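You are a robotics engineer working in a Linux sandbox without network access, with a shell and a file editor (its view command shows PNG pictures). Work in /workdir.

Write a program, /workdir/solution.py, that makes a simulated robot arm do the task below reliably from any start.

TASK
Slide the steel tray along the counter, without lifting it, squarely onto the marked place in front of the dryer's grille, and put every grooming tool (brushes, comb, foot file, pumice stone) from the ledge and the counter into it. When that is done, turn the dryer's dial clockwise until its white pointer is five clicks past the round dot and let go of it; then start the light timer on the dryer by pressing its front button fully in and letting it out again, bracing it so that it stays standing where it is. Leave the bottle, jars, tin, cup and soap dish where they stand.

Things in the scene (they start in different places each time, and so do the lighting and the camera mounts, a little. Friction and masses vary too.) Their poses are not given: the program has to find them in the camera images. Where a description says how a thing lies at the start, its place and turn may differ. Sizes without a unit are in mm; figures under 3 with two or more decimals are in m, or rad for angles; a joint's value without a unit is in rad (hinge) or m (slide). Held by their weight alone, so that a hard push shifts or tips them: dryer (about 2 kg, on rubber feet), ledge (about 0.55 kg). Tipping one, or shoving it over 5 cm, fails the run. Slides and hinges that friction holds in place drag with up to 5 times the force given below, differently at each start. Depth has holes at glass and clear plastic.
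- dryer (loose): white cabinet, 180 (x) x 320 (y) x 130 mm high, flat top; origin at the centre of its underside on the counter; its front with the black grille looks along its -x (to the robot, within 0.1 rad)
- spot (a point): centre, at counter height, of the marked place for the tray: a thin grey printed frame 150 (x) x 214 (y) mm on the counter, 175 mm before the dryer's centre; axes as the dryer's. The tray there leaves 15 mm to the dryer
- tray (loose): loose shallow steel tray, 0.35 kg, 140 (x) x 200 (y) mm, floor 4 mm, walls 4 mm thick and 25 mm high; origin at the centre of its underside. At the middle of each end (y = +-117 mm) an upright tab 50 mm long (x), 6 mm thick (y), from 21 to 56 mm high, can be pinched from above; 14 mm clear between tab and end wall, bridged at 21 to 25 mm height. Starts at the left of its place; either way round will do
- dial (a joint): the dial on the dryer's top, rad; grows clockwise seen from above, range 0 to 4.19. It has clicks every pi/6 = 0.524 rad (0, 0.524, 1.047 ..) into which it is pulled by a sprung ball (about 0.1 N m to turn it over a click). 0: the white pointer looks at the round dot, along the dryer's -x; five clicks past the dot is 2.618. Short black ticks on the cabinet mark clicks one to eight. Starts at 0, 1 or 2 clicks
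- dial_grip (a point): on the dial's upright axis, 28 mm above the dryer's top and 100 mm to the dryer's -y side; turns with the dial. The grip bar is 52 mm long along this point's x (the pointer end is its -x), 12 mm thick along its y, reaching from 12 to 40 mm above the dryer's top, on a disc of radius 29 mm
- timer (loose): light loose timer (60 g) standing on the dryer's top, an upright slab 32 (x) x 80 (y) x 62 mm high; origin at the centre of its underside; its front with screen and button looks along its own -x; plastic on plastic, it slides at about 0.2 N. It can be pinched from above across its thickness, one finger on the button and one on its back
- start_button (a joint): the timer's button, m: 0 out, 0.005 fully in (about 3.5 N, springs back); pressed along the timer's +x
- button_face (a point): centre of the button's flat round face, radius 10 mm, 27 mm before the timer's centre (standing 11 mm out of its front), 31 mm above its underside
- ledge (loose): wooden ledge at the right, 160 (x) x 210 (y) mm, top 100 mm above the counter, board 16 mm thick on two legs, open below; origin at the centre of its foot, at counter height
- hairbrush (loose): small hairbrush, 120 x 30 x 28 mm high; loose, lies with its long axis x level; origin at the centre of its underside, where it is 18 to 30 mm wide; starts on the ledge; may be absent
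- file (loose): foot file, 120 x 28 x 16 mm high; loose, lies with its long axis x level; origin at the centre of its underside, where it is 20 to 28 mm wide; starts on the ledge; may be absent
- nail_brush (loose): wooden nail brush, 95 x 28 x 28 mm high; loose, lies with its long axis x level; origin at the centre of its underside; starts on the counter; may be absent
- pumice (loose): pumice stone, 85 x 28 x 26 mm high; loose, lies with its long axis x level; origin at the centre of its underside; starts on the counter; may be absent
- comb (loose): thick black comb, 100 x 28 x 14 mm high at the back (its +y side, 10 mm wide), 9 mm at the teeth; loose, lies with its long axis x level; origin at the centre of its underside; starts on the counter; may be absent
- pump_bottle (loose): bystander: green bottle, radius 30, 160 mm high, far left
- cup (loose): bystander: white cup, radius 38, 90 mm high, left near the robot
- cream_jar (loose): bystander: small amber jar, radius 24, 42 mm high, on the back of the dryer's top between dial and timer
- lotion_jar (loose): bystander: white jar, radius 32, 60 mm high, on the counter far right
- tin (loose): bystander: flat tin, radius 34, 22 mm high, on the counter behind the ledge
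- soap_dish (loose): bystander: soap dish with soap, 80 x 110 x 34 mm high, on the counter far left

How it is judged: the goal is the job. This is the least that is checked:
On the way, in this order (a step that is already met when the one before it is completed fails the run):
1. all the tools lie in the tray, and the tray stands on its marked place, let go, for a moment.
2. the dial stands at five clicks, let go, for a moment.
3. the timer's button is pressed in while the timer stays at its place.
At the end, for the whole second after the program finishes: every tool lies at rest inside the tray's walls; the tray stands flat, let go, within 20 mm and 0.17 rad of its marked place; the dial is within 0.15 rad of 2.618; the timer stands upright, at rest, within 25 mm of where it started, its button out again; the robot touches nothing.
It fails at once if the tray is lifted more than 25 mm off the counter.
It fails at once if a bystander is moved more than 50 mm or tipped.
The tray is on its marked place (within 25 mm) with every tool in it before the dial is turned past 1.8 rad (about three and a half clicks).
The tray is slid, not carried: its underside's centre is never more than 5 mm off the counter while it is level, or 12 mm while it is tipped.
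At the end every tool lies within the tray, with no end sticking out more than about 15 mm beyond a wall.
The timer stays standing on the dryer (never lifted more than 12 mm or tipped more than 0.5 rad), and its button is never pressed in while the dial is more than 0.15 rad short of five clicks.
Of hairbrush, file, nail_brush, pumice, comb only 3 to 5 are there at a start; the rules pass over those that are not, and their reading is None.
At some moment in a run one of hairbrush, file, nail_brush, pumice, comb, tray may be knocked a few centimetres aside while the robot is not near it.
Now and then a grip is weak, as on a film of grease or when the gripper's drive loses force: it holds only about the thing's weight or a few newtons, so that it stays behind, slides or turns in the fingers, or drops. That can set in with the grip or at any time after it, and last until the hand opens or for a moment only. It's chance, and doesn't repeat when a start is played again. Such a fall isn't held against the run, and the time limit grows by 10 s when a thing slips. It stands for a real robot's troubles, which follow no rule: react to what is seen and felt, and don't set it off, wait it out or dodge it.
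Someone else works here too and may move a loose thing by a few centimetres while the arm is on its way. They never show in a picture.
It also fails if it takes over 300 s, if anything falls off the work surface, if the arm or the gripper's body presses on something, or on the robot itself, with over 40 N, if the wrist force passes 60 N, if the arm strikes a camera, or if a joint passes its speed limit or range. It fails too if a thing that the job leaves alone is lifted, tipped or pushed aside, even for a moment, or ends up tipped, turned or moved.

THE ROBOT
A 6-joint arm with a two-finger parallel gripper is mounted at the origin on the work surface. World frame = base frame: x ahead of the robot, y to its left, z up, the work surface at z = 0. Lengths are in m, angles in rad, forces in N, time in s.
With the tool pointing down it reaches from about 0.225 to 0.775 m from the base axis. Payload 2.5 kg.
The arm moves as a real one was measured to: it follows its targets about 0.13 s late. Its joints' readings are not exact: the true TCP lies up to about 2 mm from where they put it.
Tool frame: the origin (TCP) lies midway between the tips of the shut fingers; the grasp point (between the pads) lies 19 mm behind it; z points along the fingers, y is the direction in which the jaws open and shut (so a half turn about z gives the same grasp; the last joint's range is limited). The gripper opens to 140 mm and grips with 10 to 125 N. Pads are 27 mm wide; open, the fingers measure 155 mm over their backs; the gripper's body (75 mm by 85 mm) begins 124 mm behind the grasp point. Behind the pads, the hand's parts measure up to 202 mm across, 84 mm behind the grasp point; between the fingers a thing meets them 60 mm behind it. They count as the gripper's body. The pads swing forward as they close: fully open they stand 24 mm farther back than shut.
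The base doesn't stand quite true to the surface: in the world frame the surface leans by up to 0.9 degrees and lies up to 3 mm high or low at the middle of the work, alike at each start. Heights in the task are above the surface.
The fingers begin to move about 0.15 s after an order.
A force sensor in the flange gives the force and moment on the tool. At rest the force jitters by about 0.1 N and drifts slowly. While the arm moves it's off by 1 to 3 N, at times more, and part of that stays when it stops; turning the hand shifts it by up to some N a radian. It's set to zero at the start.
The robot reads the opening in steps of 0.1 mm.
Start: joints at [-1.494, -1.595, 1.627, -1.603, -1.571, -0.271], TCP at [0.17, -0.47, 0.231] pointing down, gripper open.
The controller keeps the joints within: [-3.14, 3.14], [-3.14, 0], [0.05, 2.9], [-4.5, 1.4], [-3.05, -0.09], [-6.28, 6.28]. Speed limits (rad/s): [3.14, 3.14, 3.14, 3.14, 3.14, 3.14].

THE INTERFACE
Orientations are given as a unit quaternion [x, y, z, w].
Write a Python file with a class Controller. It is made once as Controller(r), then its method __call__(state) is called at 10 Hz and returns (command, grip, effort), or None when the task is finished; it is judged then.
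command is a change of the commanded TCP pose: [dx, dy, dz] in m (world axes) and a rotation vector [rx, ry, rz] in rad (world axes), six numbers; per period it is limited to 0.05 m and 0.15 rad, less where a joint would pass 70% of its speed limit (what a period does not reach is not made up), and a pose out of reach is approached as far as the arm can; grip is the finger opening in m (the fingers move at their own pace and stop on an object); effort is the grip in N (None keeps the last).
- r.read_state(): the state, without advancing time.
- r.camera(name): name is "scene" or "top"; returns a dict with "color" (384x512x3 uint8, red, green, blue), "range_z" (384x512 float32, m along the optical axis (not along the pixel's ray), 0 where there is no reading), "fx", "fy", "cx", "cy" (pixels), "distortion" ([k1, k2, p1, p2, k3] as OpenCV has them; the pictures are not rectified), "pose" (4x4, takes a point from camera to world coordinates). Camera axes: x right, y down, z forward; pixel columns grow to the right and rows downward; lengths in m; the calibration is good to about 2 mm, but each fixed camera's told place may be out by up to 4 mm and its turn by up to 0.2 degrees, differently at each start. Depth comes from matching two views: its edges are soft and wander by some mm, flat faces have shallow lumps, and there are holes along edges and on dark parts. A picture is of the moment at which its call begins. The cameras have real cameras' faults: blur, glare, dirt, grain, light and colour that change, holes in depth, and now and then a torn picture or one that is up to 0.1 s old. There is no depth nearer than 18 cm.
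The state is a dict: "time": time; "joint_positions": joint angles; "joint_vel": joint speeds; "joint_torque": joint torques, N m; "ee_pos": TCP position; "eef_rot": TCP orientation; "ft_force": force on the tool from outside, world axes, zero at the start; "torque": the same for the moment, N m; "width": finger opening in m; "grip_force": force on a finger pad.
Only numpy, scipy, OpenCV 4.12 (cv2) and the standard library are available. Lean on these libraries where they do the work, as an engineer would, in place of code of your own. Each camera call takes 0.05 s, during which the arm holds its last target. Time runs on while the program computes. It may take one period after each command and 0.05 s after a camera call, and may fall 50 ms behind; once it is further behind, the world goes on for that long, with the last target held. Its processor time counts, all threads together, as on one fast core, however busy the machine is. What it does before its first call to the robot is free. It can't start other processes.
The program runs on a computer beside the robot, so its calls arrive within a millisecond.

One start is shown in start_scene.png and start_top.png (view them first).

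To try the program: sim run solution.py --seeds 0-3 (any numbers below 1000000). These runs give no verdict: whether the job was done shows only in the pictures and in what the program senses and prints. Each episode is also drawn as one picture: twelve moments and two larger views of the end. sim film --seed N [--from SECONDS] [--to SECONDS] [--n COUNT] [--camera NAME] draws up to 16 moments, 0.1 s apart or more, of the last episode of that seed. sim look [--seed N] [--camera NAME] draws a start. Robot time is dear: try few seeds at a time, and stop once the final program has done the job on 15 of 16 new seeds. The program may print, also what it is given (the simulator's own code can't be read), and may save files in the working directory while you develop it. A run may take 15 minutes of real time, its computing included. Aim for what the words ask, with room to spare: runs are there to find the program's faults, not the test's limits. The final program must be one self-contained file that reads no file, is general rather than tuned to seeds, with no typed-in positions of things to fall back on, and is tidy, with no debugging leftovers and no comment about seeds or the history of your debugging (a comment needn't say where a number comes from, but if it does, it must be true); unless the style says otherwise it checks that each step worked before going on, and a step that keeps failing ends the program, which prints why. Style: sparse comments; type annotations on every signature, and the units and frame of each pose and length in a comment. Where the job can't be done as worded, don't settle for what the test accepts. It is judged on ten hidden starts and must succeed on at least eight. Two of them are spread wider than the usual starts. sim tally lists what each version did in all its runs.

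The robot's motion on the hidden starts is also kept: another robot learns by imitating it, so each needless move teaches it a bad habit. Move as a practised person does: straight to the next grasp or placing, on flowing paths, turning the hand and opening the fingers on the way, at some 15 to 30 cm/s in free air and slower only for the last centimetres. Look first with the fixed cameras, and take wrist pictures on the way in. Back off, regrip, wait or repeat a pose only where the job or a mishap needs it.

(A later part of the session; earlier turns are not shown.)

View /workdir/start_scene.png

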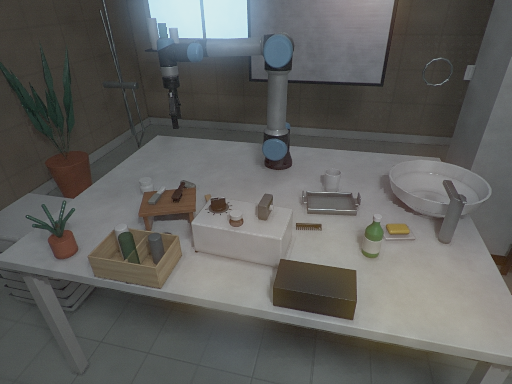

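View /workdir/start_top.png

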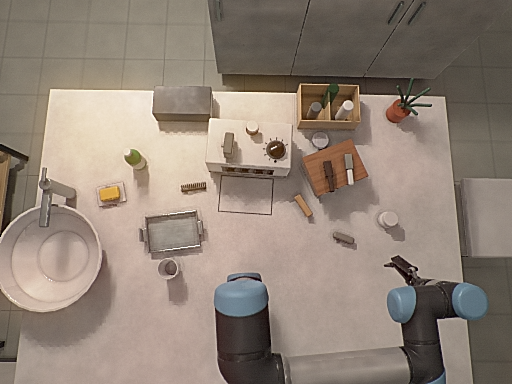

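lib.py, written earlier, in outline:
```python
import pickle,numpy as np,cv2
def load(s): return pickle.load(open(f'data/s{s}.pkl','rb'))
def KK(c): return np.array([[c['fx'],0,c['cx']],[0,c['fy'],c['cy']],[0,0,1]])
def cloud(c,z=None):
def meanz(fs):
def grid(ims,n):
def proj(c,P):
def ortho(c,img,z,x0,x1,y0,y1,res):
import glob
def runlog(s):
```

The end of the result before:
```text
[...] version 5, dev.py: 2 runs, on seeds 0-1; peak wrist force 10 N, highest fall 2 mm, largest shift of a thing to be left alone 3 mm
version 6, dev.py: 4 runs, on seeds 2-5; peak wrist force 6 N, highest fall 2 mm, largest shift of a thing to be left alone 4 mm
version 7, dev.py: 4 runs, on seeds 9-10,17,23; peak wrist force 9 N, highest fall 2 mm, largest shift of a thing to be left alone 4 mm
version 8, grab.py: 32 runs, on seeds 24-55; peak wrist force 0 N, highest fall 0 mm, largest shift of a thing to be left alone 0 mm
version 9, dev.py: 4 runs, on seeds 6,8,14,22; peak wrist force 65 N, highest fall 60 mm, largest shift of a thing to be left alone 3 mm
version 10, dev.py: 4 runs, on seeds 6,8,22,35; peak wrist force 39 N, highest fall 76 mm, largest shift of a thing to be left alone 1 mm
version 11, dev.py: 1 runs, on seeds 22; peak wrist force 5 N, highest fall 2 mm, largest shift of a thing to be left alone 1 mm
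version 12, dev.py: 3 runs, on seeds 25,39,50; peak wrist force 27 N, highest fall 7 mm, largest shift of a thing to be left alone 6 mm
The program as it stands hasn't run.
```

```bash
cd /workdir && sed -n 135,215p p_find.py; cat t3.py; ls data/run25 | head -80; cat v5.py
```

```text

    def stencil(cells: Array) -> Array:
        distance = box_distance(cells, np.zeros(3), half)
        return share(soft(-distance, step)) - 0.5 * share(soft(0.008 - np.abs(distance - 0.012), step))

    pose, score = sweep(level, stencil, radius, step, yaws)
    return compose(WORK_CENTRE, pose) if score > 0.5 else None


def fit_top(view: View, guess: Array, half: tuple[float, float], z: float, reach: float) -> Array:
    """Flat pose of a level rectangle at height z (m) from its edges, within `reach` (m) of the guess."""
    stencil = outline(lattice(np.add(half, 0.006), FINE), [Block((0, 0), half, z)])
    return refine(view, guess, z, edges, stencil, reach, 0.09)[0]


def dark_marks(patch: Array) -> Array:
    light = np.ascontiguousarray(patch[..., LIGHT])
    return np.minimum(cv2.morphologyEx(light, cv2.MORPH_BLACKHAT, np.ones((5, 5))), 0.4) * patch[..., SEEN]


def find_spot(view: View, dryer: Array, tray: Array) -> Array:
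    """Flat pose of the printed frame, from the part of it that the tray leaves bare."""
    spot = compose(dryer, (-SPOT_AHEAD, 0, 0))
    cells = lattice(np.add(SPOT_HALF, 0.008), FINE)
    bare = box_distance(cells, relative(spot, tray), TRAY_HALF) > 0.03
    for blur, reach, swing in ((0.0025, 0.024, 0.12), (0.0015, 0.006, 0.03)):
        line = np.exp(-0.5 * (box_distance(cells, np.zeros(3), SPOT_HALF) / blur) ** 2)
        spot = refine(view, spot, 0.0, dark_marks, share(line * bare), reach, swing)[0]
    return spot


TABS = tuple(Block((0, side * TAB_Y), TAB_HALF, TAB_TOP) for side in (-1, 1))


def find_tray(view: View, dryer: Array, guess: Array, reach: tuple[float, float], swing: float,
              least_score: float) -> Optional[Array]:
    """Flat pose of the tray, within `reach` (m, along the guess's axes) and `swing` of the guess.

    The guess itself is returned unless another pose fits clearly better.
    """
    step, radius, z = 0.004, 0.148, 0.018

    def by_dryer(cells: Array) -> Array:
        return box_distance(cells, dryer, DRYER_HALF) < 0.008

    def relief(patch: Array, cell: float) -> Array:
        """Votes, 0 where hidden, for standing as high as a tab and as high as the rim."""
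        height = cv2.GaussianBlur(patch[..., HEIGHT], (0, 0), 0.002 / cell)
        clear = cv2.erode((height < 0.06).astype(np.float32), np.ones((2 * round(0.008 / cell) + 1,) * 2))
        clear *= patch[..., SEEN]
        return cv2.merge([(soft(height - 0.022, 0.022) - 0.5) * clear, (soft(height - 0.007, 0.012) - 0.5) * clear])

    def stencil(pose: Array, cells: Array) -> Array:
        walls = box_distance(cells, np.zeros(3), TRAY_HALF) + TRAY_WALL / 2
        shift = (view.camera.onto(np.append(pose[:2], 0.045), z) - pose[:2]) @ turn(pose[2])
        tabs = TABS[1].distance(np.abs(cells - shift))
        outside = soft(0.006 - np.abs(walls - 0.016), 0.004) * (tabs > 0.018)
        by_tabs = soft(0.005 - np.abs(tabs - 0.018), 0.004) * (walls > -0.002)
        return cv2.merge([share(soft(0.003 - tabs, 0.004)) - share(by_tabs),
                          share(soft(0.004 - np.abs(walls), 0.004)) - share(outside)])

    def evidence(patch: Array) -> Array:
        return np.dstack([edges(patch), relief(patch, FINE)])

    coarse = view.patch(guess, z, np.add(reach, radius), step)
    coarse[..., SEEN] *= ~by_dryer(cells_of(coarse, guess, step))
    yaws = np.linspace(-swing, swing, 2 * int(swing / 0.1) + 3)
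    votes = relief(coarse, step)
    pose, score = sweep(votes, partial(stencil, guess), radius, step, yaws)
    if score < least_score:
        return None
    cols, rows = np.round(np.divide(reach, step)).astype(int) - 1
    if score < sweep(votes[rows:-rows, cols:-cols], partial(stencil, guess), radius, step, [0.0])[1] + 0.15:
        return guess
    pose = compose(guess, pose)
    cells = lattice(np.add(TRAY_HALF, (0.022, 0.042)), FINE)
    walls = Block((0, 0), tuple(np.subtract(TRAY_HALF, TRAY_WALL / 2)), TRAY_RIM)
    fine = np.dstack([2.5 * outline(cells, [walls], 0.003), stencil(pose, cells)])
    return refine(view, pose, z, evidence, fine, 0.008, 0.09, by_dryer)[0]


from lib import *
import sys,time
exec(open('solution.py').read())
for s in sys.argv[1:]:
    V=runviews(s); c=Camera(V[0][1]); w=None
    for st,fr,pose,tools,tray in V:
        v=View(c,fr,arm_links(pose,st['width'])); v.image[...,:2]-=counter_look(v)
        if w is None: w=World(v); continue
        t=time.process_time();p=find_tray(v,w.dryer,tray,(.06,.06),.38,.3);t=time.process_time()-t
        print(s,round(st['time'],1),len(fr),round(v.in_sight(tray,(.07,.117),.025),2),np.round(find_tray.s,2),None if p is None else (relative(tray,p)*1000).round(0),round(t,3))
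log2
v000
v001
v002
v003
v004
v005
v006
v007
v008
v009
v010
v011
v012
v013
v014
v015
v016
v017
v018
v019
v020
v021
v022
v023
v024
v025
v026
v027
v028
v029
v030
v031
v032
v033
v034
from lib import *
import sys
exec(open('solution.py').read())
o=[]
for a in sys.argv[1:]:
    s,t=a.split(':');V=runviews(s); c=Camera(V[0][1])
    st,fr,pose,tools,tray=min(V,key=lambda v:abs(v[0]['time']-float(t)))
    im=np.mean([f['color'] for f in fr],0).astype(np.uint8)[...,::-1]; im=np.clip(im*(170/np.median(im[200:260,150:200])),0,255).astype(np.uint8)
    im=ortho(fr[0],im,.02,.33,.68,-.38,.17,.0009); o.append(cv2.putText(im,a,(5,25),0,.8,(0,0,255),2))
cv2.imwrite('a.png',grid(o,3))
```

```bash
cd /workdir && cat > t6.py <<'E'
from lib import *
import sys,time,glob
src=open('solution.py').read().replace("[0.0])[1] + 0.15","[0.0])[1] - 9")
exec(src)
for s in sys.argv[1:]:
    V=runviews(s); c=Camera(V[0][1]); w=None; out=[]
    for st,fr,pose,tools,tray in V:
        v=View(c,fr,arm_links(pose,st['width'])); v.image[...,:2]-=counter_look(v)
        if w is None: w=World(v); continue
        if len(fr)<3: continue
        sight=v.in_sight(tray,(.07,.117),.025)
        if sight<.7 or np.hypot(*relative(w.spot,tray)[:2])>.03: continue
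        p=find_tray(v,w.dryer,tray,(.06,.06),.38,.3)
        out.append(f"{st['time']:.0f}s/{sight:.2f}:{None if p is None else (relative(tray,p)*1000).round(0).astype(int).tolist()}")
    print(s,*out)
E
python3 t6.py $(ls data | grep '^run' | sed s/run//)
```

```text
0 11s/1.00:[-6, -4, -15] 17s/1.00:[-6, -4, -18] 23s/1.00:[-5, -4, -16] 28s/1.00:[-5, -2, -12] 33s/0.79:[-6, -2, -7] 38s/1.00:[-6, -4, -8] 47s/0.99:[-5, -4, -19]
1 10s/1.00:[3, 0, 6] 16s/1.00:[3, 0, 5] 22s/1.00:[3, 0, 4] 29s/0.94:[3, 0, 3] 35s/1.00:[3, 0, -8] 43s/1.00:[3, 0, 2]
10 11s/1.00:[-1, -1, -11] 17s/1.00:[-1, -1, -10] 24s/1.00:[-1, -1, -6] 30s/1.00:[-1, 0, -22] 37s/0.97:[0, 0, -20] 42s/0.99:[-1, -1, -19]
14 11s/0.99:[0, 1, -6] 17s/1.00:[1, 4, 8] 24s/1.00:[2, 4, 11] 31s/1.00:[1, 5, 7] 41s/1.00:[3, 5, -19] 47s/1.00:[3, 1, -17] 52s/1.00:[3, 3, -10] 57s/1.00:[4, 1, -16]
17 7s/0.72:[2, 2, 1] 11s/0.74:[1, -4, 13] 17s/1.00:[1, -1, -7] 22s/1.00:[1, 2, -1] 29s/1.00:[2, 3, 2] 36s/1.00:[2, 0, -6]
2 11s/1.00:[-3, -1, 2] 17s/1.00:[-3, -1, 3] 24s/1.00:[-4, 0, 6] 30s/1.00:[-3, 0, 3] 36s/1.00:[-3, 1, -7] 42s/0.98:[-4, 1, -2]
22 12s/0.72:[2, 0, 0] 18s/1.00:[1, 2, -10] 24s/1.00:[2, 2, 2] 30s/1.00:[1, 3, -6] 36s/1.00:[2, 2, 5] 42s/0.98:[1, 3, 1]
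23 11s/1.00:[-2, -2, -4] 17s/1.00:[-2, -2, -1] 24s/1.00:[-2, -2, -4] 30s/0.98:[-2, 0, -15]
25 14s/1.00:[-6, 8, 6] 15s/1.00:[-6, 8, 15] 22s/1.00:[-7, 8, 3] 28s/1.00:[-5, 8, 55] 38s/1.00:[2, 2, -14] 45s/1.00:[1, 3, -8] 50s/1.00:[1, 1, -13]
3 10s/1.00:[1, -1, -3] 16s/1.00:[1, -1, -4] 18s/1.00:[1, -1, -4] 21s/1.00:[1, -1, -3] 27s/1.00:[1, -2, -6] 33s/1.00:[1, 0, -16] 39s/1.00:[-13, 39, 10] 48s/1.00:[-1, 1, -3]
35 12s/1.00:[-1, 1, 3] 18s/1.00:[-1, 3, 6] 24s/0.72:[-1, -2, 3] 31s/1.00:[-1, 2, 3] 36s/1.00:[-1, 1, 0] 42s/0.99:[-1, 1, -7] 51s/1.00:[-1, 1, -4] 57s/0.99:[-1, 2, 3]
39 8s/1.00:[0, 11, -5] 20s/1.00:[0, 1, -7] 27s/1.00:[0, 1, -7] 33s/1.00:[0, 1, -5] 39s/0.99:[-1, 1, -3] 43s/0.99:[0, 0, -4] 45s/0.99:[-1, 1, -3] 47s/0.99:[0, 0, -5] 49s/0.99:[0, 1, -4]
4 11s/1.00:[-3, 1, -6] 17s/1.00:[-1, 2, 8] 23s/1.00:[-4, 4, 1] 29s/1.00:[-2, 2, 18]
5 10s/0.97:[-7, 1, -12] 15s/1.00:[-7, 1, 0] 21s/0.99:[-7, -1, 9] 27s/1.00:[-6, 1, -6] 33s/0.99:[-6, 3, -13]
50 17s/1.00:[0, 2, -18] 23s/1.00:[3, 2, 8] 29s/1.00:[2, 2, -10] 35s/1.00:[1, 2, -7] 40s/1.00:[3, 1, 5] 46s/1.00:[2, 2, 0] 48s/1.00:[3, 2, 6] 55s/0.98:[2, 1, 3]
6 10s/1.00:[2, -1, 22] 17s/1.00:[3, -1, 10] 28s/0.89:[3, -1, 1] 35s/1.00:[3, -1, 4] 37s/1.00:[3, 0, 3] 40s/1.00:[3, 0, 14] 45s/1.00:[2, -1, 16] 52s/1.00:[3, 0, -6] 60s/1.00:[3, 1, 11]
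8 12s/1.00:[0, 0, 23] 15s/0.72:[3, 3, -11] 17s/0.99:[3, 2, -2] 23s/1.00:[3, 3, -3] 32s/0.82:[3, 3, -6] 35s/0.90:[3, 3, 4] 41s/1.00:[2, 2, -10] 47s/1.00:[4, 2, 4] 55s/1.00:[4, 3, 6]
9 10s/1.00:[-5, 0, -8] 16s/1.00:[-5, 0, 5] 22s/1.00:[-6, 1, -20] 29s/1.00:[-1, 0, 1]
```

```bash
cd /workdir && cat > v6.py <<'E'
from lib import *
import sys
src=open('solution.py').read().replace("[0.0])[1] + 0.15","[0.0])[1] - 9")
exec(src)
o=[]
for a in sys.argv[1:]:
    s,t=a.split(':');V=runviews(s); c=Camera(V[0][1])
    def mk(x):
        st,fr,pose,tools,tray=x; v=View(c,fr,arm_links(pose,st['width'])); v.image[...,:2]-=counter_look(v); return v
    w=World(mk(V[0]))
    x=min([v for v in V if len(v[1])>=3],key=lambda v:abs(v[0]['time']-float(t))); v=mk(x); tray=x[4]
    p=find_tray(v,w.dryer,tray,(.06,.06),.38,.3)
    step=.0005; half=(.11,.14)
    im=v.patch(tray,.025,half,step)[...,0]; im=cv2.cvtColor(np.clip(np.exp(im)*150,0,255).astype(np.uint8),cv2.COLOR_GRAY2BGR)
    for q,col in((tray,(0,255,0)),(p,(0,0,255))):
        pts=rim_points(relative(tray,q),TRAY_HALF,0)[::3,:2]
        for u in ((pts+half)/step).round().astype(int): cv2.circle(im,tuple(u.tolist()),1,col,-1)
    o.append(cv2.putText(im,a,(5,25),0,.8,(0,0,255),2))
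cv2.imwrite('a.png',grid(o,3))
E
python3 v6.py 0:11 5:10 9:10 0:47 25:15 2:11
```

View /workdir/a.png

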